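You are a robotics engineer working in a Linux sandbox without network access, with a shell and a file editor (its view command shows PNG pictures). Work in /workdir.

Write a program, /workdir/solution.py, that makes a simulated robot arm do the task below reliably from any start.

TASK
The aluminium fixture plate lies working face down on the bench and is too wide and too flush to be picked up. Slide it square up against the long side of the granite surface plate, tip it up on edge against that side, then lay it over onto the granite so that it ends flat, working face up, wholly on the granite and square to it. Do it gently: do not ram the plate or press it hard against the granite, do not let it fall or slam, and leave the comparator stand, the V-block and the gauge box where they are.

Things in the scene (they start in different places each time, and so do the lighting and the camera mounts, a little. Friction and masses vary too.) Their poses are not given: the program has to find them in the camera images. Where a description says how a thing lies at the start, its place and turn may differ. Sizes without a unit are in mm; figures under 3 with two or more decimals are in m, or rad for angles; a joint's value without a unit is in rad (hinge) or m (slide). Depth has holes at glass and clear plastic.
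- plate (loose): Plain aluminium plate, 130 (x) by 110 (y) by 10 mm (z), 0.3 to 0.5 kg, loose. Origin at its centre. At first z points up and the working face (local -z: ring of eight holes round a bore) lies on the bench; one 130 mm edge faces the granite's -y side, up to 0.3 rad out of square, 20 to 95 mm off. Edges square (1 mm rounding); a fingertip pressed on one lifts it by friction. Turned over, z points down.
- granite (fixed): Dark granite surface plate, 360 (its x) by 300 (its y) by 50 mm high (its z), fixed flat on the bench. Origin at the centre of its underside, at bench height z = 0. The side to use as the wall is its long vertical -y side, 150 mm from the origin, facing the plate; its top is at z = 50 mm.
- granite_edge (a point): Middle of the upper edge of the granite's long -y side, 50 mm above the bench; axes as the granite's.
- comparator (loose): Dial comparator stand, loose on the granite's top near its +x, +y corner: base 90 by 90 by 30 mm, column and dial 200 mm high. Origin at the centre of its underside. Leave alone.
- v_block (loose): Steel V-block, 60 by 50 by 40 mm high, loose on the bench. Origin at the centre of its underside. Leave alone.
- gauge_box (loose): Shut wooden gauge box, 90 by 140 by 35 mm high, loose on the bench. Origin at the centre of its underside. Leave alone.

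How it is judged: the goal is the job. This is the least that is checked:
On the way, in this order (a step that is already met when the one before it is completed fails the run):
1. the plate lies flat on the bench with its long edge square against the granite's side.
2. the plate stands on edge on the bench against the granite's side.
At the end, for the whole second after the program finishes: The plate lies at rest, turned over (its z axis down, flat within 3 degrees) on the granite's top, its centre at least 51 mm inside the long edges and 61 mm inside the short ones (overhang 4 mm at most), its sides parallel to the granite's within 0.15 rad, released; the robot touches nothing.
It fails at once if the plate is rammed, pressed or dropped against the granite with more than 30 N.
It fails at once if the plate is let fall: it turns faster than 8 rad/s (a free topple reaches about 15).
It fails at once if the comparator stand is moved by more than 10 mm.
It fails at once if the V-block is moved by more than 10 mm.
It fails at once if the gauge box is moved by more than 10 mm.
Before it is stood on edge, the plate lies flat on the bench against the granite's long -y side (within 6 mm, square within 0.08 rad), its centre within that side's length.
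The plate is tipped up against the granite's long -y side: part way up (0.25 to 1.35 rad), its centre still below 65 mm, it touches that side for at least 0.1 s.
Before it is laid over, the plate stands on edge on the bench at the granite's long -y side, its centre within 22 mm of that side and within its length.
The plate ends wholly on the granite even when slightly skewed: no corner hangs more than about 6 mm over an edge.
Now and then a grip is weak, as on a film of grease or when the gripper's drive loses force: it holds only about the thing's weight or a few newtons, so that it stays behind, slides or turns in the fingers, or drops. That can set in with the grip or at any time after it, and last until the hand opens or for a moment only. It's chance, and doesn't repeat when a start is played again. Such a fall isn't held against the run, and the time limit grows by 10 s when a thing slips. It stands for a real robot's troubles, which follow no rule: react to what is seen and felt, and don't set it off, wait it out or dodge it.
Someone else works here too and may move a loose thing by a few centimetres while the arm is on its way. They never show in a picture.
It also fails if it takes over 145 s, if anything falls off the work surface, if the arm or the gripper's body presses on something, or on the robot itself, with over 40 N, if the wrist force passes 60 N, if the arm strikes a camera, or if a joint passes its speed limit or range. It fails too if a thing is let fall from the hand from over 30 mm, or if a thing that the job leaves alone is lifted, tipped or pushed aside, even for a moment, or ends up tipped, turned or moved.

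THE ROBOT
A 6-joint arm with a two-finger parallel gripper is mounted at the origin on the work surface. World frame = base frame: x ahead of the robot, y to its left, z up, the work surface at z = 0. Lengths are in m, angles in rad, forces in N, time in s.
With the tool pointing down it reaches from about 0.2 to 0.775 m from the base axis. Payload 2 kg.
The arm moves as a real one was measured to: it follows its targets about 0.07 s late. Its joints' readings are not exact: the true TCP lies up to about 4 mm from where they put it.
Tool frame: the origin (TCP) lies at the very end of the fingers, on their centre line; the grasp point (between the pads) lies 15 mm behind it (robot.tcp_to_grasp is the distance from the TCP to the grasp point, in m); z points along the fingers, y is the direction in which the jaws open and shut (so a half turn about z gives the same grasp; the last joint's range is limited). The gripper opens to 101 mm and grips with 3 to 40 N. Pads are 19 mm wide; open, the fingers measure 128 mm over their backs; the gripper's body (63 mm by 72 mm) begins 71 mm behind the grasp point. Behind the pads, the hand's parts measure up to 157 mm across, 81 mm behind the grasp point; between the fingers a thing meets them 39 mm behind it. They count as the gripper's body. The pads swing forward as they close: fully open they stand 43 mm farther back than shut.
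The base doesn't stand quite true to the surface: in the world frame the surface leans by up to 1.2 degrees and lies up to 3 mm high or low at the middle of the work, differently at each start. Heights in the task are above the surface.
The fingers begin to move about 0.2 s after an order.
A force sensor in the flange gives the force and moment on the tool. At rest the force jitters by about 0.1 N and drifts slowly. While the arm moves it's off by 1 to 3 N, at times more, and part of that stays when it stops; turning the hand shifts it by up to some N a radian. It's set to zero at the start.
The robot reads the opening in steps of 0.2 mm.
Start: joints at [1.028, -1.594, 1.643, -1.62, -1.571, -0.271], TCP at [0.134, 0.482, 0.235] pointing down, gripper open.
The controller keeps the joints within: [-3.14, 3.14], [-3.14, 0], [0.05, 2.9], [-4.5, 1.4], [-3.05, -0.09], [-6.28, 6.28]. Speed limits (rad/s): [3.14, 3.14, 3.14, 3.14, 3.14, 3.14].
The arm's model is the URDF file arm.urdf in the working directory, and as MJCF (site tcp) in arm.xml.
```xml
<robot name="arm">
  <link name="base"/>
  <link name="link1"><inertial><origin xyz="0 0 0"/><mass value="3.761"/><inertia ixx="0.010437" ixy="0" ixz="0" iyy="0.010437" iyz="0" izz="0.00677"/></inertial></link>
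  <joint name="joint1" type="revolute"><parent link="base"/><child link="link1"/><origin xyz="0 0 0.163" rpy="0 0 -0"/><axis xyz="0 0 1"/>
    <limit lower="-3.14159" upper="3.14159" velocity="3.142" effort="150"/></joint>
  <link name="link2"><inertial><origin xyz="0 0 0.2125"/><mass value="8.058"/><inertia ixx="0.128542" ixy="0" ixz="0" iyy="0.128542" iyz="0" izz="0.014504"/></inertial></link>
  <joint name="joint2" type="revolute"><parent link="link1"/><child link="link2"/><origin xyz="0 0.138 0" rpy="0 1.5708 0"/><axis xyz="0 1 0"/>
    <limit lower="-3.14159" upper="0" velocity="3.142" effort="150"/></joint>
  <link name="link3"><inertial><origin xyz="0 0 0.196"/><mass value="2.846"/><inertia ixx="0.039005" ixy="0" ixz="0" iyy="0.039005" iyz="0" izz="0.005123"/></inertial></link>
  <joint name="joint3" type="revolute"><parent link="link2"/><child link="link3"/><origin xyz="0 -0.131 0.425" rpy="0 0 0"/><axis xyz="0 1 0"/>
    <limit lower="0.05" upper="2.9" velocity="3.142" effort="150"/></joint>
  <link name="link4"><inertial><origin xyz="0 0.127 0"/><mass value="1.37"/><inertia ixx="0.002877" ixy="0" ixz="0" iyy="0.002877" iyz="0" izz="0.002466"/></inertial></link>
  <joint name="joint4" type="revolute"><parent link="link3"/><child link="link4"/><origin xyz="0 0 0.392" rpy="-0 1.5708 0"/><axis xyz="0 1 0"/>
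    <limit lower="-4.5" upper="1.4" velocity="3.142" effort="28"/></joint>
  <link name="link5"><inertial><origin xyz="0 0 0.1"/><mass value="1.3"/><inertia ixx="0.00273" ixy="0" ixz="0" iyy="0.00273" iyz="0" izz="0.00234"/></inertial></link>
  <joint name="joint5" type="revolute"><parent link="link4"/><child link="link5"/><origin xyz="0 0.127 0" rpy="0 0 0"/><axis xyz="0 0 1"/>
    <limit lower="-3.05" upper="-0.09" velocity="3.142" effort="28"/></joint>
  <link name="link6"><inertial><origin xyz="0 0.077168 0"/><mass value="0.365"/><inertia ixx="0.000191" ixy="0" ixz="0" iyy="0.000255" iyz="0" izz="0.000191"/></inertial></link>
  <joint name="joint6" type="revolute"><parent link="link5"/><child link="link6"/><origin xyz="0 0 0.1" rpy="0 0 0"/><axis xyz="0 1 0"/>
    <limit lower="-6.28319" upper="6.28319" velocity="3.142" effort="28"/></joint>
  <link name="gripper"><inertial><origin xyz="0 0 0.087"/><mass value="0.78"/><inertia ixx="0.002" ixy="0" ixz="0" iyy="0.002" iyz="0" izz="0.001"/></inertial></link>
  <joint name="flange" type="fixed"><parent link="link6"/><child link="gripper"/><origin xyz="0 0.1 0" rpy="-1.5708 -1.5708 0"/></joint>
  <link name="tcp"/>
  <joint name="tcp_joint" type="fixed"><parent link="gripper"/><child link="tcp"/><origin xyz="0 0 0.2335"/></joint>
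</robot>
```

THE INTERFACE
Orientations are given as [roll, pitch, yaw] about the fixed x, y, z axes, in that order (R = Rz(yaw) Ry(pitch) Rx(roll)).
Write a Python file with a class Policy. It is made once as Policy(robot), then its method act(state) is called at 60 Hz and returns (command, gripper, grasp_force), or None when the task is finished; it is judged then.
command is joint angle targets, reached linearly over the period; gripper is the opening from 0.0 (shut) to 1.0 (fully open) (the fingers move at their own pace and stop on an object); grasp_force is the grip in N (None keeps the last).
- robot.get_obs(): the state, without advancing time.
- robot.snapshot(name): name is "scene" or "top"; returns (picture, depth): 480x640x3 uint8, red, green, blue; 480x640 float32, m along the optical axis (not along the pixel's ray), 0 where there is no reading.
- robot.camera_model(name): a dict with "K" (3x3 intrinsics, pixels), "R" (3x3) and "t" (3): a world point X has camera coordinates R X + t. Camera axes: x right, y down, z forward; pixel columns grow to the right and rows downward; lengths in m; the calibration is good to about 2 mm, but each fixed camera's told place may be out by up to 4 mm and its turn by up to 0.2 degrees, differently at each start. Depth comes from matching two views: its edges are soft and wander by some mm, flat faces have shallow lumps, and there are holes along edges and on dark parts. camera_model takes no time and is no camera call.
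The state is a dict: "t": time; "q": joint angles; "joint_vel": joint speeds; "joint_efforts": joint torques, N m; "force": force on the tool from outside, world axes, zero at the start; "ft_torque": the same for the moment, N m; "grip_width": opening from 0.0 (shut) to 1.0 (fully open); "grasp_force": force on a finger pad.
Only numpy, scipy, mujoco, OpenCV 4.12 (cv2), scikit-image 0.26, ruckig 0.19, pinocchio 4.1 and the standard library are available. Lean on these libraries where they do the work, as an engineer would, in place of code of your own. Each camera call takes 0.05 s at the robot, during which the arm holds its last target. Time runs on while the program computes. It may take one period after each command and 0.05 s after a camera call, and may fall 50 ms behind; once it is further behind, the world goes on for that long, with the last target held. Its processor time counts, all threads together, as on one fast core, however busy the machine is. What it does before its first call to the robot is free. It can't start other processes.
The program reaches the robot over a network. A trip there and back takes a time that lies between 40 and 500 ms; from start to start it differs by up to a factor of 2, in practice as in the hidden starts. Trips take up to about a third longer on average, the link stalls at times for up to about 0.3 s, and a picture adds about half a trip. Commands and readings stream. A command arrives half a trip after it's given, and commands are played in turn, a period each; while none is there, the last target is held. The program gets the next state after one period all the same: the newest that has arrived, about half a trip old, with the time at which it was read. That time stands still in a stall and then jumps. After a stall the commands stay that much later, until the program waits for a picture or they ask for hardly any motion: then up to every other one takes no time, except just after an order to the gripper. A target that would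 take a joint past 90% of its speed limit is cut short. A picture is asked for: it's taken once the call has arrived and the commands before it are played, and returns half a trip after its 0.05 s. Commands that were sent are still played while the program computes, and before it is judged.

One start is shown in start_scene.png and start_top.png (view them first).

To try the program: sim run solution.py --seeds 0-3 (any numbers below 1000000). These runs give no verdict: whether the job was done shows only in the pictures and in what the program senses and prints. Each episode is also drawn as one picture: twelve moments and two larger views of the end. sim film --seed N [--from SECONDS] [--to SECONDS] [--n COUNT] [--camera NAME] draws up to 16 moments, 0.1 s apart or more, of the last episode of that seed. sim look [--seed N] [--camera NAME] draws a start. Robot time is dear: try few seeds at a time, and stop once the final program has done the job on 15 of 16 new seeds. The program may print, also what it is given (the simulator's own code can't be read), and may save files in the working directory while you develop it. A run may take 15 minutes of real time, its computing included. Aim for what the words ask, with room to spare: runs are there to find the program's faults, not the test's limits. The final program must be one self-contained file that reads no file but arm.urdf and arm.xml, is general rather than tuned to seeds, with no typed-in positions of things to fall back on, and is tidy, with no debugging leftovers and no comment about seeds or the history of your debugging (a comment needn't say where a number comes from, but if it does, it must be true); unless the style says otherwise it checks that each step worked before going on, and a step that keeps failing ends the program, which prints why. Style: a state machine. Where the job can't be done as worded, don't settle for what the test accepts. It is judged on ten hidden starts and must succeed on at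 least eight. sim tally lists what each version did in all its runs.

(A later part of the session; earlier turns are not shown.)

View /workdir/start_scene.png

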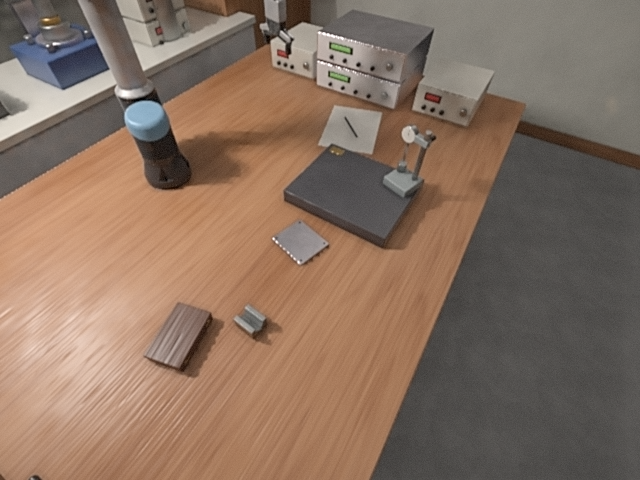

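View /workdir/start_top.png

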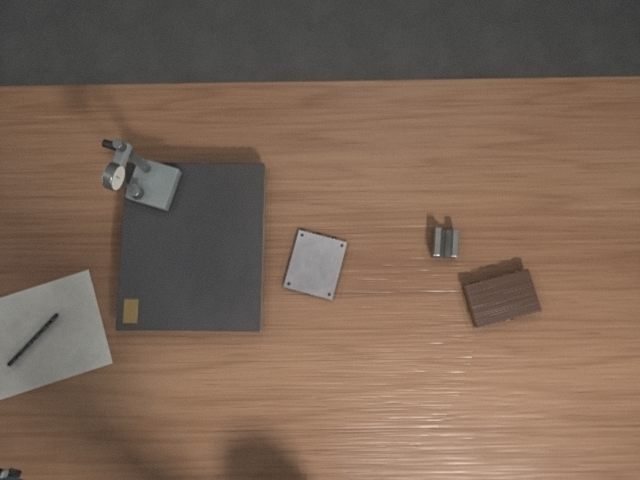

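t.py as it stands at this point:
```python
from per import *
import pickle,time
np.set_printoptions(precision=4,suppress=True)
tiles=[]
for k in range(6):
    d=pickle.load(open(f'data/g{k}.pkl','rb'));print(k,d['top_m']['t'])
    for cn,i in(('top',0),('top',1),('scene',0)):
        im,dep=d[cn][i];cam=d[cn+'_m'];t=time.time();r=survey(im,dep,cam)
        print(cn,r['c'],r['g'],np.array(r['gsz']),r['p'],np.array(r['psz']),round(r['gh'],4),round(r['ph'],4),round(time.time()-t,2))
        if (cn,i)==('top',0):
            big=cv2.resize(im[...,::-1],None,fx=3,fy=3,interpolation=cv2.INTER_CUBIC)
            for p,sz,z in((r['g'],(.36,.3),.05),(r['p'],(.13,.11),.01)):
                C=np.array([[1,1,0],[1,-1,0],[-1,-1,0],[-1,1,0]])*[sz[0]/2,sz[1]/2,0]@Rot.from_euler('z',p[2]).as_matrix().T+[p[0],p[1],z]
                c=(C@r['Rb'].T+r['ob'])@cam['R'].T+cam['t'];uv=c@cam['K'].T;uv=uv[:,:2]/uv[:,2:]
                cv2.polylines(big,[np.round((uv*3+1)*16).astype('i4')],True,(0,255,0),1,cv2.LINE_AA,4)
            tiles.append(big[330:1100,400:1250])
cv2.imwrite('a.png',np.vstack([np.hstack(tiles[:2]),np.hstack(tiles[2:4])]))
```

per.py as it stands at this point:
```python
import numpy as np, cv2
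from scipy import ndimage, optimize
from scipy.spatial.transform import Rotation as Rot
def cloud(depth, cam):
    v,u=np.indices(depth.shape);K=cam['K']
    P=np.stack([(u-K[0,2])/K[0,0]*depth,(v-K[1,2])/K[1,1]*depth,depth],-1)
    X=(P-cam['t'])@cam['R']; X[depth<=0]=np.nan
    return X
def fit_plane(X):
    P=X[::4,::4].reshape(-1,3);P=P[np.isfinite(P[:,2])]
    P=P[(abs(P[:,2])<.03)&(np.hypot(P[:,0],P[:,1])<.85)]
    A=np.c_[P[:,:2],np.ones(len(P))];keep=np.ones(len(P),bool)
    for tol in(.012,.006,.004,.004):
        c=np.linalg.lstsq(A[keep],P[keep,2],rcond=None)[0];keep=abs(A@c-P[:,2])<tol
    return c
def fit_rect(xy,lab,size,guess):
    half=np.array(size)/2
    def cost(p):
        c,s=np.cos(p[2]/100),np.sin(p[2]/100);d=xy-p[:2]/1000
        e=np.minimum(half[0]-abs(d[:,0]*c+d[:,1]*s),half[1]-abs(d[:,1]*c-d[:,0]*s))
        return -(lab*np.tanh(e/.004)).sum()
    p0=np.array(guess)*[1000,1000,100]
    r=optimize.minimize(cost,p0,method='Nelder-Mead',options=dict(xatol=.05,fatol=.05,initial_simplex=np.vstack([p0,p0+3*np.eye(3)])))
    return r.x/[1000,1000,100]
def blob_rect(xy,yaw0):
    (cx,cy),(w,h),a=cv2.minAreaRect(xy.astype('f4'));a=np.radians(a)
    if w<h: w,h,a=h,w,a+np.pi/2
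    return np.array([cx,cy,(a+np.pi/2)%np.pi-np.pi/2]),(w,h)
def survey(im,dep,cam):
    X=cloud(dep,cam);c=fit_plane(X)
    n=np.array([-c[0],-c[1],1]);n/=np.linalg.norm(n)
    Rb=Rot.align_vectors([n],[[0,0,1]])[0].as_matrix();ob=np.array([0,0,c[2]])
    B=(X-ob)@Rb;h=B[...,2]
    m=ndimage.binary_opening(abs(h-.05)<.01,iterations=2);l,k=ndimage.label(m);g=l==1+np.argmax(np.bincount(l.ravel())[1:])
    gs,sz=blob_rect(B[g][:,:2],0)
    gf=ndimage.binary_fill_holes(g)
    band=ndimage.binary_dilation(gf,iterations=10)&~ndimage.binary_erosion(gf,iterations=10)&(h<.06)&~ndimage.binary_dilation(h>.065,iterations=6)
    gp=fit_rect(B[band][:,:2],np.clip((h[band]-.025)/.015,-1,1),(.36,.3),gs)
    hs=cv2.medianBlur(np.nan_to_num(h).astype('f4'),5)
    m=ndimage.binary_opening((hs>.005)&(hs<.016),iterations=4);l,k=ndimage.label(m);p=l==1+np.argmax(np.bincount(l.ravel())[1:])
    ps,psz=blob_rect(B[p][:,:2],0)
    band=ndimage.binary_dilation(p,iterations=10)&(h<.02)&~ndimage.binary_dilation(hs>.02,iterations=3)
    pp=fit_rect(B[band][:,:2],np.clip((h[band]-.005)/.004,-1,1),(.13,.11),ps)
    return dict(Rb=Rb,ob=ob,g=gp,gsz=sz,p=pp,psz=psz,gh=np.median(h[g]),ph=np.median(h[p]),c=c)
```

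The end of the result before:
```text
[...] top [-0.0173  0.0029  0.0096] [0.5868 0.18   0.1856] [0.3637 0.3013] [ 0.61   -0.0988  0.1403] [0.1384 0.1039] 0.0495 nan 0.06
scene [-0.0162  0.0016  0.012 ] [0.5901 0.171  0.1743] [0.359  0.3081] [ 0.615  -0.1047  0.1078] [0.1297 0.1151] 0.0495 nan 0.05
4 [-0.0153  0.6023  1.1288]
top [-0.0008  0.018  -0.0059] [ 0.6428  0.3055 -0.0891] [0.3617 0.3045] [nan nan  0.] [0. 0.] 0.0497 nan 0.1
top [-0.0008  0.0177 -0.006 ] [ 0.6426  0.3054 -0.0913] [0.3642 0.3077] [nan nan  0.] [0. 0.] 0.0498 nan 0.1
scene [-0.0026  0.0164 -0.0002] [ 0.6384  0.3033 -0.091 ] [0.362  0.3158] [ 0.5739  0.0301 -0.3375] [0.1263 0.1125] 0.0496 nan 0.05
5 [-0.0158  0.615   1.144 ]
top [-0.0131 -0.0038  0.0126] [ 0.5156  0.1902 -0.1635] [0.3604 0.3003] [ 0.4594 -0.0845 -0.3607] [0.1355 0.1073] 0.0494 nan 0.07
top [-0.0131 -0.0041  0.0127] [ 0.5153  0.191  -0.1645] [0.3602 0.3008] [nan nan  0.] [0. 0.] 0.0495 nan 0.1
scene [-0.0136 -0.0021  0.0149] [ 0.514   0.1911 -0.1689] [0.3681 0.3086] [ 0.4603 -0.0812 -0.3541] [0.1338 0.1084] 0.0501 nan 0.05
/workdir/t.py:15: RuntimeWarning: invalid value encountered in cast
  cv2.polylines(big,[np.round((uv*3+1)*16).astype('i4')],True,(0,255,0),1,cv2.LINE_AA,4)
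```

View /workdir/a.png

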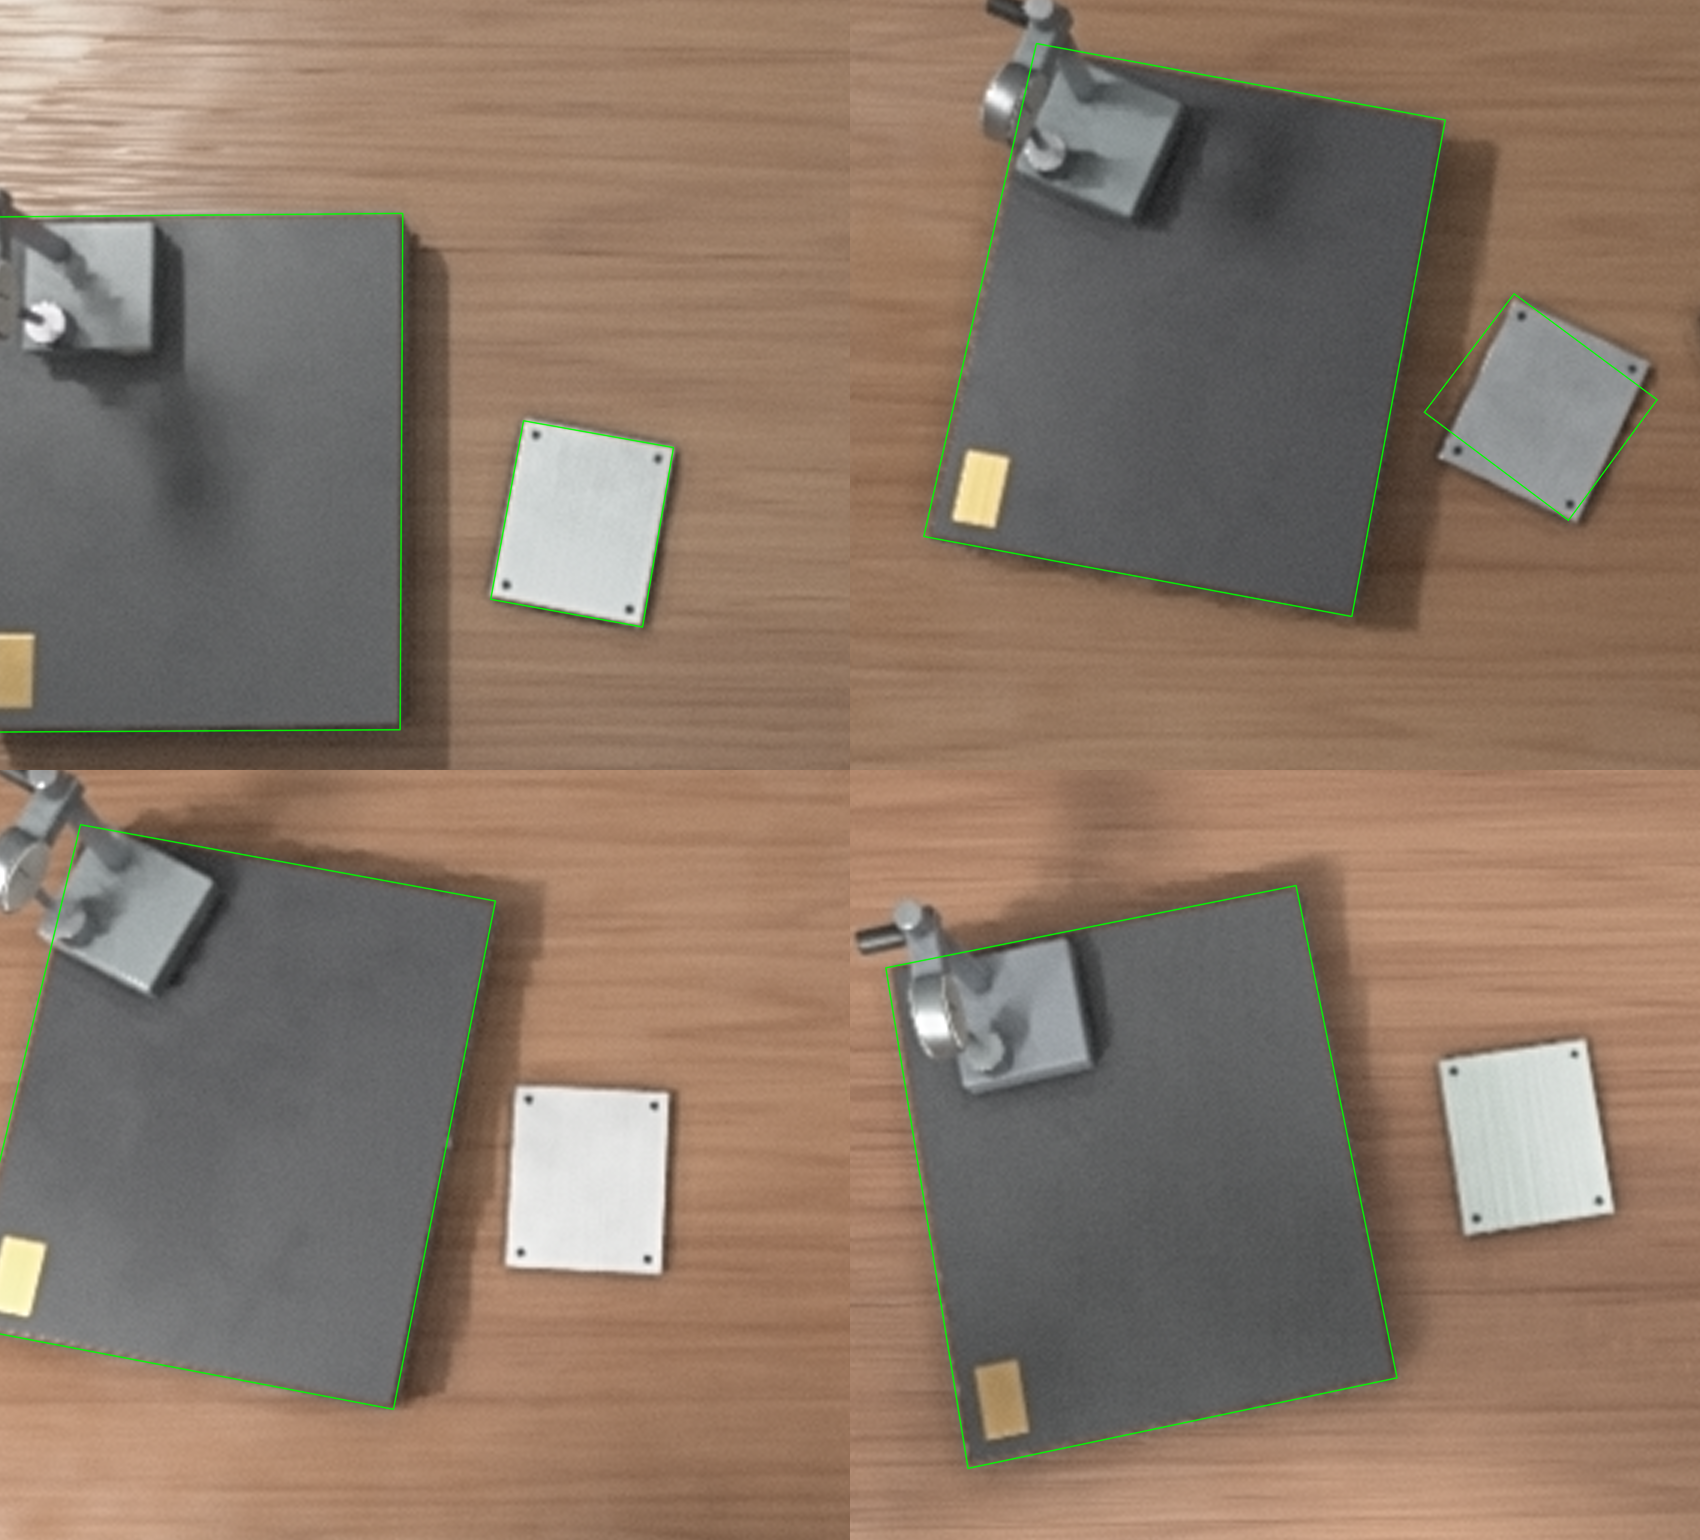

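```bash
cd /workdir; sed -i 's/p=l==1+np.argmax(np.bincount(l.ravel())\[1:\])$/p=(l==1+np.argmax(np.bincount(l.ravel())[1:]))\&np.isfinite(h)/' per.py; python t.py | cut -c1-130 | grep top
cat kin.py per.py > e1.py; cat >> e1.py <<'E'
import pickle
class Policy:
    def __init__(s,r):
        s.r=r;s.a=Arm();s.st=r.get_obs();s.q=s.st['q'].copy();s.g=0.3;s.F=40;s.gen=s.run();s.log=[];s.tag=''
    def go(s,p,R=None):
        s.p=np.array(p,float)
        if R is not None:s.R=R
        s.q=s.a.ik(s.Rg@s.p+s.og,s.Rg@s.R,s.q)
    def mv(s,p,T):
        p0=s.p.copy();n=int(T*60)
        for i in range(1,n+1):
            u=i/n;s.go(p0+(np.array(p)-p0)*u*u*(3-2*u));yield
    def wait(s,T):
        for _ in range(int(T*60)):yield
    def f(s): return s.st['force']@s.Rg
    def guard(s,d,v,F,mx):
        yield from s.wait(.8)
        f0=s.f();d=np.array(d,float)
        for _ in range(int(mx/v*60)):
            if -(s.f()-f0)@d>F:break
            s.go(s.p+d*v/60);yield
    def run(s):
        r=survey(*s.r.snapshot('top'),s.r.camera_model('top'))
        Rz=Rot.from_euler('z',r['g'][2]).as_matrix();s.Rg=r['Rb']@Rz
        e=np.r_[r['g'][:2],0]+Rz@[0,-.15,0];s.og=r['ob']+r['Rb']@e
        pl=(np.r_[r['p'][:2],0]-e)@Rz;yaw=r['p'][2]-r['g'][2];print(pl,yaw)
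        s.R=np.array([[0,1,0],[1,0,0],[0,0,-1.]]);q0=s.q.copy()
        s.go([pl[0],pl[1]-.085,.1]);q1=s.q.copy()
        for i in range(1,151):
            u=i/150;s.q=q0+(q1-q0)*u*u*(3-2*u);yield
        yield from s.mv(s.p*[1,1,0]+[0,0,.012],1.2)
        s.tag='bench'
        yield from s.guard([0,0,-1],.002,3,.03)
        yield from s.wait(1)
        z=s.p[2];print('z',z,s.f())
        for k in range(4):
            yield from s.mv(s.p+[0,0,.0004],.2);yield from s.wait(.7)
        s.tag='push'
        yield from s.mv([s.p[0],s.p[1],z+.003],.4)
        yield from s.mv([s.p[0],-.1195-.012,s.p[2]],3)
        s.tag='wall'
        yield from s.guard([0,1,0],.0015,6,.03)
        yield from s.wait(1);print(s.p,s.f())
        for k in range(4):
            yield from s.mv(s.p+[0,-.0003,0],.2);yield from s.wait(.7)
        s.tag='back'
        yield from s.mv(s.p+[0,-.025,.02],1)
        q0=s.q.copy();s.g=.3;s.F=10
        s.go(s.p,s.R@Rot.from_euler('z',np.pi/2).as_matrix());q1=s.q.copy()
        for i in range(1,91):
            u=i/90;s.q=q0+(q1-q0)*u*u*(3-2*u);yield
        yield from s.mv(s.p+[0,0,-.02],1)
        s.tag='jaw'
        yield from s.guard([0,1,0],.0015,14,.02)
        yield from s.wait(1);print(s.p,s.f())
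        yield from s.mv(s.p+[0,-.005,0],2)
        pickle.dump(s.log,open('data/log.pkl','wb'))
    def act(s,st):
        s.st=st
        try: next(s.gen)
        except StopIteration: return None
        if s.tag:s.log.append((s.tag,st['t'],s.p.copy(),(s.a.fk(st['q'])[0]-s.og)@s.Rg,s.f(),st['grip_width'],st['grasp_force']))
        return s.q,s.g,s.F
E
sim run e1.py --seeds 2; python -c "import matplotlib; print(matplotlib.__version__)"
```

```text
top [ 0.0192  0.0034 -0.0082] [0.5105 0.2604 0.0298] [0.3601 0.3002] [ 0.4797 -0.0166 -0.1558] [0.1371 0.115 ] 0.0497 0.0087 0.07
top [ 0.0195  0.0034 -0.0083] [0.5108 0.2606 0.0325] [0.3594 0.3021] [ 0.4798 -0.0153 -0.1701] [0.1384 0.1133] 0.0497 0.0093 0.06
top [0.0055 0.0138 0.0006] [ 0.6373  0.1313 -0.1681] [0.3635 0.2988] [ 0.5859 -0.1239 -0.4152] [0.1382 0.116 ] 0.0499 0.009 0.06
top [0.0058 0.014  0.0006] [ 0.6378  0.1318 -0.1684] [0.3614 0.2977] [ 0.5852 -0.1237 -0.4182] [0.1381 0.1158] 0.0495 0.0093 0.06
top [0.0005 0.0124 0.0034] [ 0.6278  0.2008 -0.1923] [0.3628 0.3038] [ 0.585  -0.0466 -0.0316] [0.1349 0.1109] 0.0494 0.0094 0.06
top [0.0001 0.0124 0.0036] [ 0.6277  0.201  -0.1944] [0.3638 0.3041] [ 0.5837 -0.0478 -0.0563] [0.1342 0.1113] 0.0496 0.0101 0.05
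top [-0.0172  0.0028  0.0095] [0.5872 0.1802 0.1858] [0.3617 0.3021] [ 0.6108 -0.0972  0.1463] [0.138  0.1152] 0.0494 0.0092 0.06
top [-0.0173  0.0029  0.0096] [0.5868 0.18   0.1856] [0.3637 0.3013] [ 0.61   -0.0988  0.1405] [0.1347 0.1165] 0.0495 0.0094 0.06
top [-0.0008  0.018  -0.0059] [ 0.6428  0.3055 -0.0891] [0.3617 0.3045] [ 0.5738  0.0305 -0.3576] [0.1381 0.1098] 0.0497 0.0099 0.
top [-0.0008  0.0177 -0.006 ] [ 0.6426  0.3054 -0.0913] [0.3642 0.3077] [ 0.5754  0.0309 -0.3592] [0.1364 0.1104] 0.0498 0.0098 0.
top [-0.0131 -0.0038  0.0126] [ 0.5156  0.1902 -0.1635] [0.3604 0.3003] [ 0.4594 -0.0845 -0.3605] [0.134  0.1169] 0.0494 0.0097 0.
top [-0.0131 -0.0041  0.0127] [ 0.5153  0.191  -0.1645] [0.3602 0.3008] [ 0.46   -0.0844 -0.3669] [0.1362 0.1222] 0.0495 0.0095 0.
seed 2: ran (50.59 s, 0.06 s of it while the program computed)
  peaks (forces smoothed over 0.04 s; joint_speed as a share of its limit): {'wrist_N': 16.35, 'joint_speed': 0.5}
  printed:
    [-0.00800759 -0.11022808  0.        ] -0.24710599526252322
    z -0.005799999999999921 [-5.6954758   2.14083366 14.47945854]
    [-0.00800759 -0.1199     -0.0028    ] [-1.56888652 -9.44436436 -0.56920906]
    [-0.00800759 -0.13615    -0.0028    ] [ -3.01664785 -17.45348543  -0.97588664]
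seed 2 drawn, picture: /workdir/pics/film_8_2.png
1 run
Traceback (most recent call last):
  File "<string>", line 1, in <module>
    import matplotlib; print(matplotlib.__version__)
    ^^^^^^^^^^^^^^^^^
ModuleNotFoundError: No module named 'matplotlib'
```

```bash
cd /workdir; python - <<'E'
import pickle,numpy as np
np.set_printoptions(precision=2,suppress=True,linewidth=150)
L=pickle.load(open('data/log.pkl','rb'))
for tag,n in(('bench',330),('push',180),('wall',400),('jaw',420)):
    l=[x for x in L if x[0]==tag][-n:]
    for x in l[::(8 if tag!='push' else 15)]:print(tag,'%.2f'%x[1],x[2]*1e3,x[3]*1e3,x[4],'%.1f %.1f'%(x[5]*101,x[6]))
E
```

View /workdir/pics/film_8_2.png

```text
bench 12.89 [  -8.01 -195.23   -4.03] [  -8.   -195.21   -3.11] [ 0.   -0.38  0.58] 30.3 0.0
bench 13.03 [  -8.01 -195.23   -4.3 ] [  -8.01 -195.23   -3.41] [ 0.49 -0.6   0.  ] 30.3 0.0
bench 13.20 [  -8.01 -195.23   -4.57] [  -8.01 -195.25   -3.75] [-0.03 -0.68  0.27] 30.3 0.0
bench 13.31 [  -8.01 -195.23   -4.83] [  -7.99 -195.24   -3.95] [-0.05 -0.59  0.38] 30.3 0.0
bench 13.43 [  -8.01 -195.23   -5.1 ] [  -8.04 -195.22   -4.26] [-0.18 -1.18  0.46] 30.3 0.0
bench 13.61 [  -8.01 -195.23   -5.37] [  -8.01 -195.23   -4.52] [-0.1  -0.73  0.15] 30.3 0.0
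bench 13.73 [  -8.01 -195.23   -5.63] [  -8.01 -195.23   -4.86] [-0.08  0.06  2.11] 30.3 1.0
bench 13.86 [  -8.01 -195.23   -5.8 ] [  -7.99 -195.26   -4.88] [-1.11  0.15  4.39] 30.3 2.3
bench 14.00 [  -8.01 -195.23   -5.8 ] [  -7.92 -195.25   -4.89] [-2.93  0.85  8.15] 30.3 4.2
bench 14.13 [  -8.01 -195.23   -5.8 ] [  -7.93 -195.27   -4.97] [-4.63  1.74 12.27] 30.3 6.2
bench 14.26 [  -8.01 -195.23   -5.8 ] [  -7.87 -195.28   -4.97] [-5.61  2.17 14.76] 30.5 7.5
bench 14.41 [  -8.01 -195.23   -5.8 ] [  -7.88 -195.26   -4.98] [-5.46  2.21 14.67] 30.5 7.4
bench 14.53 [  -8.01 -195.23   -5.8 ] [  -7.87 -195.28   -5.  ] [-5.74  2.48 14.39] 30.5 7.4
bench 14.67 [  -8.01 -195.23   -5.8 ] [  -7.9  -195.27   -4.98] [-5.42  2.64 14.76] 30.5 7.4
bench 14.78 [  -8.01 -195.23   -5.8 ] [  -7.89 -195.25   -4.99] [-5.64  2.23 14.31] 30.5 7.4
bench 14.92 [  -8.01 -195.23   -5.55] [  -7.89 -195.27   -5.  ] [-5.68  2.21 14.42] 30.5 7.4
bench 15.06 [  -8.01 -195.23   -5.4 ] [  -7.87 -195.26   -5.  ] [-5.73  2.3  14.51] 30.5 7.4
bench 15.21 [  -8.01 -195.23   -5.4 ] [  -7.87 -195.23   -4.99] [-5.11  2.37 13.84] 30.5 7.0
bench 15.34 [  -8.01 -195.23   -5.4 ] [  -7.89 -195.25   -4.95] [-3.25  1.58  9.31] 30.5 4.8
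bench 15.47 [  -8.01 -195.23   -5.4 ] [  -7.92 -195.24   -4.94] [-2.62  1.33  8.14] 30.5 4.0
bench 15.53 [  -8.01 -195.23   -5.4 ] [  -7.9  -195.25   -4.92] [-2.68  1.34  8.32] 30.5 4.1
bench 15.74 [  -8.01 -195.23   -5.39] [  -7.89 -195.26   -4.9 ] [-2.55  1.52  8.26] 30.5 4.1
bench 15.87 [  -8.01 -195.23   -5.06] [  -7.92 -195.24   -4.93] [-2.79  1.8   8.28] 30.5 4.1
bench 15.97 [  -8.01 -195.23   -5.  ] [  -7.88 -195.26   -4.91] [-2.4   1.29  8.1 ] 30.5 4.1
bench 16.12 [  -8.01 -195.23   -5.  ] [  -7.91 -195.26   -4.92] [-2.18  1.41  7.31] 30.5 3.7
bench 16.27 [  -8.01 -195.23   -5.  ] [  -7.96 -195.23   -4.88] [-0.7   0.23  3.79] 30.3 1.9
bench 16.36 [  -8.01 -195.23   -5.  ] [  -7.97 -195.27   -4.84] [-0.19  0.47  2.26] 30.3 1.2
bench 16.47 [  -8.01 -195.23   -5.  ] [  -7.97 -195.2    -4.85] [-0.2   0.26  2.47] 30.3 1.3
bench 16.61 [  -8.01 -195.23   -4.94] [  -7.97 -195.25   -4.84] [-0.2   0.69  2.39] 30.3 1.3
bench 16.79 [  -8.01 -195.23   -4.61] [  -7.97 -195.24   -4.86] [0.09 0.44 2.46] 30.3 1.3
bench 16.79 [  -8.01 -195.23   -4.6 ] [  -7.97 -195.24   -4.86] [0.09 0.44 2.46] 30.3 1.3
bench 17.00 [  -8.01 -195.23   -4.6 ] [  -7.98 -195.25   -4.85] [-0.01  0.22  2.41] 30.3 1.3
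bench 17.19 [  -8.01 -195.23   -4.6 ] [  -7.99 -195.25   -4.79] [ 0.75 -0.03 -0.19] 30.3 0.0
bench 17.29 [  -8.01 -195.23   -4.6 ] [  -8.   -195.25   -4.61] [ 0.71  0.03 -0.36] 30.3 0.0
bench 17.46 [  -8.01 -195.23   -4.6 ] [  -8.02 -195.23   -4.62] [ 0.76 -0.08 -0.34] 30.3 0.0
bench 17.58 [  -8.01 -195.23   -4.45] [  -8.01 -195.23   -4.6 ] [ 0.59 -0.2  -0.19] 30.3 0.0
bench 17.71 [  -8.01 -195.23   -4.2 ] [  -8.02 -195.25   -4.59] [ 0.96 -0.38 -0.4 ] 30.3 0.0
bench 17.87 [  -8.01 -195.23   -4.2 ] [  -7.99 -195.26   -4.58] [ 1.04  0.23 -0.35] 30.3 0.0
bench 17.96 [  -8.01 -195.23   -4.2 ] [  -8.01 -195.21   -4.56] [ 0.61 -0.18 -0.45] 30.3 0.0
bench 18.13 [  -8.01 -195.23   -4.2 ] [  -7.98 -195.22   -4.19] [0.63 0.1  0.08] 30.3 0.0
bench 18.27 [  -8.01 -195.23   -4.2 ] [  -8.02 -195.23   -4.2 ] [0.75 0.27 0.25] 30.3 0.0
bench 18.37 [  -8.01 -195.23   -4.2 ] [  -8.03 -195.23   -4.22] [0.81 0.14 0.49] 30.3 0.0
push 18.83 [  -8.01 -195.22   -2.8 ] [  -8.01 -195.23   -4.17] [0.81 0.13 0.48] 30.3 0.0
push 18.97 [  -8.01 -193.81   -2.8 ] [  -8.05 -195.25   -3.84] [ 0.37  0.81 -0.04] 30.3 0.0
push 19.33 [  -8.01 -190.21   -2.8 ] [  -8.01 -195.21   -2.81] [ 0.15  0.34 -0.33] 30.3 0.0
push 19.58 [  -8.01 -184.87   -2.8 ] [  -8.04 -193.77   -2.82] [-0.87 -0.13 -0.2 ] 30.3 0.0
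push 19.79 [  -8.01 -178.23   -2.8 ] [  -7.99 -190.89   -2.78] [ 0.27 -0.17  0.1 ] 30.3 0.0
push 20.07 [  -8.01 -170.74   -2.8 ] [  -7.98 -185.1    -2.79] [-0.   -1.82 -0.72] 30.3 0.3
push 20.32 [  -8.01 -162.83   -2.8 ] [  -7.98 -178.53   -2.77] [ 0.66 -1.65 -0.21] 30.3 0.3
push 20.57 [  -8.01 -154.96   -2.8 ] [  -8.   -171.27   -2.8 ] [ 0.22 -1.29 -1.32] 30.3 0.3
push 20.77 [  -8.01 -147.55   -2.8 ] [  -8.   -164.97   -2.82] [ 0.77 -0.94 -0.25] 30.3 0.3
push 21.02 [  -8.01 -141.06   -2.8 ] [  -8.01 -156.81   -2.79] [ 0.73  0.3  -0.36] 30.3 0.3
push 21.34 [  -8.01 -135.93   -2.8 ] [  -8.02 -147.33   -2.82] [ 0.4  -1.14 -0.48] 30.3 0.3
push 21.53 [  -8.01 -132.6    -2.8 ] [  -8.02 -142.29   -2.81] [ 0.51 -0.86 -0.35] 30.3 0.3
wall 28.29 [  -8.01 -122.98   -2.8 ] [  -8.04 -123.7    -2.82] [ 0.09 -1.69 -0.14] 30.3 0.4
wall 28.36 [  -8.01 -122.78   -2.8 ] [  -8.04 -123.58   -2.83] [ 0.17 -1.49 -0.22] 30.3 0.4
wall 28.57 [  -8.01 -122.58   -2.8 ] [  -8.03 -123.29   -2.82] [ 0.68 -1.89 -0.29] 30.3 0.4
wall 28.70 [  -8.01 -122.38   -2.8 ] [  -8.04 -123.1    -2.82] [ 0.92 -2.2   0.02] 30.3 0.4
wall 28.81 [  -8.01 -122.18   -2.8 ] [  -8.02 -122.95   -2.81] [ 1.28 -1.75  0.21] 30.3 0.4
wall 28.97 [  -8.01 -121.98   -2.8 ] [  -8.01 -122.72   -2.8 ] [ 0.71 -1.64 -0.15] 30.3 0.4
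wall 29.11 [  -8.01 -121.78   -2.8 ] [  -8.  -122.5   -2.8] [ 0.86 -1.65 -0.14] 30.3 0.4
wall 29.22 [  -8.01 -121.58   -2.8 ] [  -8.04 -122.41   -2.83] [ 0.97 -2.1  -0.13] 30.3 0.4
wall 29.38 [  -8.01 -121.38   -2.8 ] [  -8.03 -122.12   -2.82] [ 0.2  -1.38  0.  ] 30.3 0.4
wall 29.50 [  -8.01 -121.18   -2.8 ] [  -8.03 -121.97   -2.82] [ 0.21 -1.69 -0.04] 30.3 0.4
wall 29.58 [  -8.01 -120.98   -2.8 ] [  -8.03 -121.84   -2.83] [-0.12 -1.4  -0.14] 30.3 0.4
wall 29.77 [  -8.01 -120.78   -2.8 ] [  -8.03 -121.65   -2.8 ] [-0.3  -2.66 -0.22] 30.3 0.9
wall 29.90 [  -8.01 -120.58   -2.8 ] [  -8.09 -121.54   -2.86] [-0.61 -3.92 -0.41] 30.3 1.4
wall 30.03 [  -8.01 -120.38   -2.8 ] [  -8.12 -121.52   -2.85] [-0.82 -4.8  -0.28] 30.3 1.8
wall 30.10 [  -8.01 -120.18   -2.8 ] [  -8.08 -121.48   -2.79] [-0.77 -5.22 -0.55] 30.3 2.1
wall 30.27 [  -8.01 -119.98   -2.8 ] [  -8.11 -121.4    -2.79] [-1.16 -6.36 -0.38] 30.3 2.7
wall 30.41 [  -8.01 -119.9    -2.8 ] [  -8.12 -121.33   -2.77] [-1.41 -7.19 -0.19] 30.3 3.2
wall 30.57 [  -8.01 -119.9    -2.8 ] [  -8.17 -121.29   -2.78] [-1.35 -8.67 -0.91] 30.3 3.7
wall 30.63 [  -8.01 -119.9    -2.8 ] [  -8.16 -121.28   -2.77] [-1.99 -9.06 -0.64] 30.3 4.0
wall 30.63 [  -8.01 -119.9    -2.8 ] [  -8.16 -121.28   -2.77] [-1.99 -9.06 -0.64] 30.3 4.0
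wall 30.97 [  -8.01 -119.9    -2.8 ] [  -8.18 -121.22   -2.78] [-1.68 -9.82 -0.77] 30.3 4.3
wall 31.09 [  -8.01 -119.9    -2.8 ] [  -8.19 -121.2    -2.8 ] [-1.5  -9.73 -0.75] 30.3 4.3
wall 31.21 [  -8.01 -119.9    -2.8 ] [  -8.16 -121.22   -2.77] [-1.74 -9.79 -0.62] 30.3 4.3
wall 31.37 [  -8.01 -119.91   -2.8 ] [  -8.2  -121.2    -2.81] [-1.57 -9.44 -0.57] 30.3 4.3
wall 31.49 [  -8.01 -120.15   -2.8 ] [  -8.19 -121.21   -2.8 ] [-1.69 -9.67 -0.66] 30.3 4.3
wall 31.63 [  -8.01 -120.2    -2.8 ] [  -8.17 -121.21   -2.77] [-1.65 -9.38 -0.89] 30.3 4.3
wall 31.75 [  -8.01 -120.2    -2.8 ] [  -8.17 -121.2    -2.78] [-1.24 -9.88 -0.63] 30.3 4.3
wall 31.89 [  -8.01 -120.2    -2.8 ] [  -8.21 -121.33   -2.82] [-1.52 -8.37 -0.51] 30.3 3.8
wall 32.02 [  -8.01 -120.2    -2.8 ] [  -8.21 -121.34   -2.81] [-1.81 -8.11 -0.38] 30.3 3.7
wall 32.17 [  -8.01 -120.2    -2.8 ] [  -8.18 -121.31   -2.79] [-1.92 -8.29 -0.41] 30.3 3.7
wall 32.25 [  -8.01 -120.25   -2.8 ] [  -8.25 -121.34   -2.85] [-1.81 -8.48 -0.54] 30.3 3.7
wall 32.43 [  -8.01 -120.49   -2.8 ] [  -8.18 -121.32   -2.8 ] [-2.06 -8.26 -0.47] 30.3 3.7
wall 32.56 [  -8.01 -120.5    -2.8 ] [  -8.17 -121.3    -2.76] [-1.61 -8.24 -0.59] 30.3 3.7
wall 32.67 [  -8.01 -120.5    -2.8 ] [  -8.17 -121.35   -2.77] [-1.69 -7.98 -0.48] 30.3 3.7
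wall 32.81 [  -8.01 -120.5    -2.8 ] [  -8.16 -121.41   -2.77] [-1.55 -6.92 -0.38] 30.3 3.1
wall 32.98 [  -8.01 -120.5    -2.8 ] [  -8.14 -121.43   -2.78] [-1.84 -6.39 -0.1 ] 30.3 2.9
wall 33.08 [  -8.01 -120.5    -2.8 ] [  -8.15 -121.4    -2.79] [-1.48 -6.7   0.12] 30.3 2.9
wall 33.21 [  -8.01 -120.61   -2.8 ] [  -8.17 -121.39   -2.79] [-1.58 -6.64 -0.2 ] 30.3 2.9
wall 33.36 [  -8.01 -120.8    -2.8 ] [  -8.16 -121.39   -2.79] [-1.57 -6.56 -0.18] 30.3 2.9
wall 33.50 [  -8.01 -120.8    -2.8 ] [  -8.14 -121.4    -2.77] [-1.69 -6.6   0.08] 30.3 2.9
wall 33.60 [  -8.01 -120.8    -2.8 ] [  -8.16 -121.44   -2.79] [-1.57 -5.85  0.23] 30.3 2.7
wall 33.75 [  -8.01 -120.8    -2.8 ] [  -8.13 -121.49   -2.79] [-1.22 -5.21  0.23] 30.3 2.2
wall 33.89 [  -8.01 -120.8    -2.8 ] [  -8.16 -121.5    -2.79] [-1.46 -5.49  0.62] 30.3 2.2
wall 34.03 [  -8.01 -120.8    -2.8 ] [  -8.17 -121.49   -2.81] [-1.25 -5.21  0.43] 30.3 2.2
wall 34.17 [  -8.01 -120.99   -2.8 ] [  -8.15 -121.47   -2.82] [-1.49 -5.71  0.43] 30.3 2.2
wall 34.26 [  -8.01 -121.1    -2.8 ] [  -8.14 -121.51   -2.79] [-1.34 -5.17  0.44] 30.3 2.2
wall 34.42 [  -8.01 -121.1    -2.8 ] [  -8.15 -121.48   -2.79] [-1.45 -5.51  0.6 ] 30.3 2.2
wall 34.47 [  -8.01 -121.1    -2.8 ] [  -8.14 -121.5    -2.81] [-1.14 -5.03  0.33] 30.3 2.1
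wall 34.69 [  -8.01 -121.1    -2.8 ] [  -8.13 -121.57   -2.8 ] [-1.2  -3.7   0.17] 30.3 1.5
wall 34.83 [  -8.01 -121.1    -2.8 ] [  -8.14 -121.57   -2.79] [-1.46 -3.87  0.22] 30.3 1.5
jaw 41.88 [  -8.01 -142.13   -2.8 ] [  -8.   -142.74   -2.79] [-2.04 -2.33 -0.96] 30.3 0.0
jaw 42.01 [  -8.01 -141.93   -2.8 ] [  -7.99 -142.57   -2.79] [-2.22 -1.68 -0.5 ] 30.3 0.0
jaw 42.16 [  -8.01 -141.73   -2.8 ] [  -8.   -142.36   -2.77] [-1.9  -1.79 -0.23] 30.3 0.0
jaw 42.29 [  -8.01 -141.53   -2.8 ] [  -8.01 -142.21   -2.8 ] [-2.16 -1.68  0.14] 30.3 0.0
jaw 42.42 [  -8.01 -141.33   -2.8 ] [  -8.   -141.94   -2.79] [-1.5  -1.79  0.27] 30.3 0.0
jaw 42.57 [  -8.01 -141.13   -2.8 ] [  -7.99 -141.74   -2.76] [-1.61 -1.82  0.68] 30.3 0.0
jaw 42.68 [  -8.01 -140.93   -2.8 ] [  -8.   -141.56   -2.82] [-1.35 -1.76  0.61] 30.3 0.0
jaw 42.83 [  -8.01 -140.73   -2.8 ] [  -8.   -141.34   -2.8 ] [-1.67 -1.56  0.47] 30.3 0.0
jaw 42.97 [  -8.01 -140.53   -2.8 ] [  -8.01 -141.13   -2.81] [-1.92 -2.11  0.35] 30.3 0.0
jaw 43.08 [  -8.01 -140.33   -2.8 ] [  -8.02 -140.99   -2.81] [-1.97 -2.    0.63] 30.3 0.0
jaw 43.23 [  -8.01 -140.13   -2.8 ] [  -8.  -140.7   -2.8] [-1.64 -2.16 -0.18] 30.3 0.0
jaw 43.37 [  -8.01 -139.93   -2.8 ] [  -7.99 -140.51   -2.79] [-1.85 -2.2  -0.38] 30.3 0.0
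jaw 43.48 [  -8.01 -139.73   -2.8 ] [  -8.   -140.4    -2.78] [-1.5  -1.72  0.19] 30.3 0.0
jaw 43.63 [  -8.01 -139.53   -2.8 ] [  -7.99 -140.14   -2.79] [-1.36 -1.72  0.34] 30.3 0.0
jaw 43.75 [  -8.01 -139.33   -2.8 ] [  -8.   -139.96   -2.79] [-1.35 -1.6   0.68] 30.3 0.0
jaw 43.80 [  -8.01 -139.13   -2.8 ] [  -8.   -139.89   -2.79] [-1.33 -1.49  0.5 ] 30.3 0.0
jaw 44.02 [  -8.01 -138.93   -2.8 ] [  -8.02 -139.68   -2.81] [-1.16 -2.38  0.18] 30.3 0.2
jaw 44.16 [  -8.01 -138.73   -2.8 ] [  -8.05 -139.64   -2.83] [-1.24 -2.59  0.02] 30.3 0.4
jaw 44.27 [  -8.01 -138.53   -2.8 ] [  -8.   -139.54   -2.78] [-1.41 -3.66 -0.13] 30.3 1.0
jaw 44.43 [  -8.01 -138.33   -2.8 ] [  -8.08 -139.43   -2.78] [-2.18 -5.09  0.01] 30.3 1.6
jaw 44.56 [  -8.01 -138.13   -2.8 ] [  -8.1  -139.35   -2.77] [-2.74 -6.18 -0.07] 30.3 2.0
jaw 44.64 [  -8.01 -137.93   -2.8 ] [  -8.1  -139.29   -2.78] [-2.43 -6.35  0.34] 30.3 2.3
jaw 44.83 [  -8.01 -137.73   -2.8 ] [  -8.11 -139.18   -2.74] [-2.87 -7.17  0.5 ] 30.3 2.8
jaw 44.96 [  -8.01 -137.53   -2.8 ] [  -8.12 -139.12   -2.73] [-3.23 -7.97  0.29] 30.3 3.2
jaw 45.09 [  -8.01 -137.33   -2.8 ] [  -8.14 -139.07   -2.73] [-3.12 -8.72  0.59] 30.3 3.7
jaw 45.23 [  -8.01 -137.13   -2.8 ] [  -8.14 -138.96   -2.71] [ -3.44 -10.     0.11] 30.1 4.2
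jaw 45.35 [  -8.01 -136.93   -2.8 ] [  -8.14 -138.96   -2.69] [ -3.42 -10.75   0.06] 30.1 4.6
jaw 45.43 [  -8.01 -136.73   -2.8 ] [  -8.13 -138.93   -2.69] [ -3.37 -11.19  -0.07] 30.1 4.9
jaw 45.62 [  -8.01 -136.53   -2.8 ] [  -8.16 -138.82   -2.69] [ -3.18 -12.8   -0.04] 30.1 5.6
jaw 45.77 [  -8.01 -136.33   -2.8 ] [  -8.12 -138.77   -2.65] [ -2.97 -13.35  -0.56] 30.1 5.9
jaw 45.90 [  -8.01 -136.15   -2.8 ] [  -8.15 -138.71   -2.65] [ -3.34 -14.93  -0.32] 30.1 6.5
jaw 46.04 [  -8.01 -136.15   -2.8 ] [  -8.14 -138.65   -2.66] [ -3.07 -15.75  -0.7 ] 30.1 6.9
jaw 46.17 [  -8.01 -136.15   -2.8 ] [  -8.12 -138.6    -2.6 ] [ -3.12 -16.45  -0.69] 30.1 7.4
jaw 46.30 [  -8.01 -136.15   -2.8 ] [  -8.14 -138.53   -2.6 ] [ -2.9  -17.56  -1.21] 30.1 7.9
jaw 46.43 [  -8.01 -136.15   -2.8 ] [  -8.15 -138.53   -2.61] [ -3.19 -17.62  -1.02] 30.1 7.8
jaw 46.52 [  -8.01 -136.15   -2.8 ] [  -8.13 -138.54   -2.6 ] [ -2.89 -17.1   -1.25] 30.1 7.8
jaw 46.71 [  -8.01 -136.15   -2.8 ] [  -8.14 -138.54   -2.61] [ -3.   -17.25  -0.79] 30.1 7.8
jaw 46.83 [  -8.01 -136.15   -2.8 ] [  -8.16 -138.54   -2.61] [ -3.11 -17.3   -1.06] 30.1 7.8
jaw 46.97 [  -8.01 -136.18   -2.8 ] [  -8.13 -138.55   -2.6 ] [ -3.03 -17.39  -1.05] 30.1 7.8
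jaw 47.11 [  -8.01 -136.31   -2.8 ] [  -8.15 -138.55   -2.61] [ -2.95 -17.2   -0.98] 30.1 7.8
jaw 47.23 [  -8.01 -136.56   -2.8 ] [  -8.16 -138.55   -2.63] [ -3.09 -17.46  -1.09] 30.1 7.8
jaw 47.37 [  -8.01 -136.88   -2.8 ] [  -8.16 -138.58   -2.64] [ -2.95 -17.44  -1.35] 30.1 7.8
jaw 47.50 [  -8.01 -137.28   -2.8 ] [  -8.16 -138.67   -2.65] [ -3.15 -16.94  -0.64] 30.1 7.6
jaw 47.59 [  -8.01 -137.73   -2.8 ] [  -8.16 -138.7    -2.65] [ -3.14 -16.27  -0.71] 30.1 7.1
jaw 47.76 [  -8.01 -138.21   -2.8 ] [  -8.16 -138.8    -2.64] [ -3.35 -14.29  -0.34] 30.1 6.3
jaw 47.90 [  -8.01 -138.71   -2.8 ] [  -8.14 -138.93   -2.66] [ -3.24 -11.56   0.07] 30.1 5.1
jaw 48.02 [  -8.01 -139.21   -2.8 ] [  -8.16 -139.02   -2.72] [-2.68 -9.79  0.36] 30.1 4.2
jaw 48.17 [  -8.01 -139.68   -2.8 ] [  -8.13 -139.2    -2.71] [-2.7  -7.24  0.51] 30.1 3.0
jaw 48.30 [  -8.01 -140.12   -2.8 ] [  -8.15 -139.37   -2.75] [-2.39 -5.1   0.32] 30.3 1.9
jaw 48.44 [  -8.01 -140.5    -2.8 ] [  -8.13 -139.54   -2.81] [-2.   -3.09  0.45] 30.3 0.8
jaw 48.55 [  -8.01 -140.81   -2.8 ] [  -8.04 -139.68   -2.79] [-0.71 -1.8   0.39] 30.3 0.0
jaw 48.68 [  -8.01 -141.03   -2.8 ] [  -8.   -140.04   -2.78] [-1.08 -1.52 -0.4 ] 30.3 0.0
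jaw 48.84 [  -8.01 -141.14   -2.8 ] [  -7.99 -140.49   -2.79] [-1.5  -1.31 -0.2 ] 30.3 0.0
```

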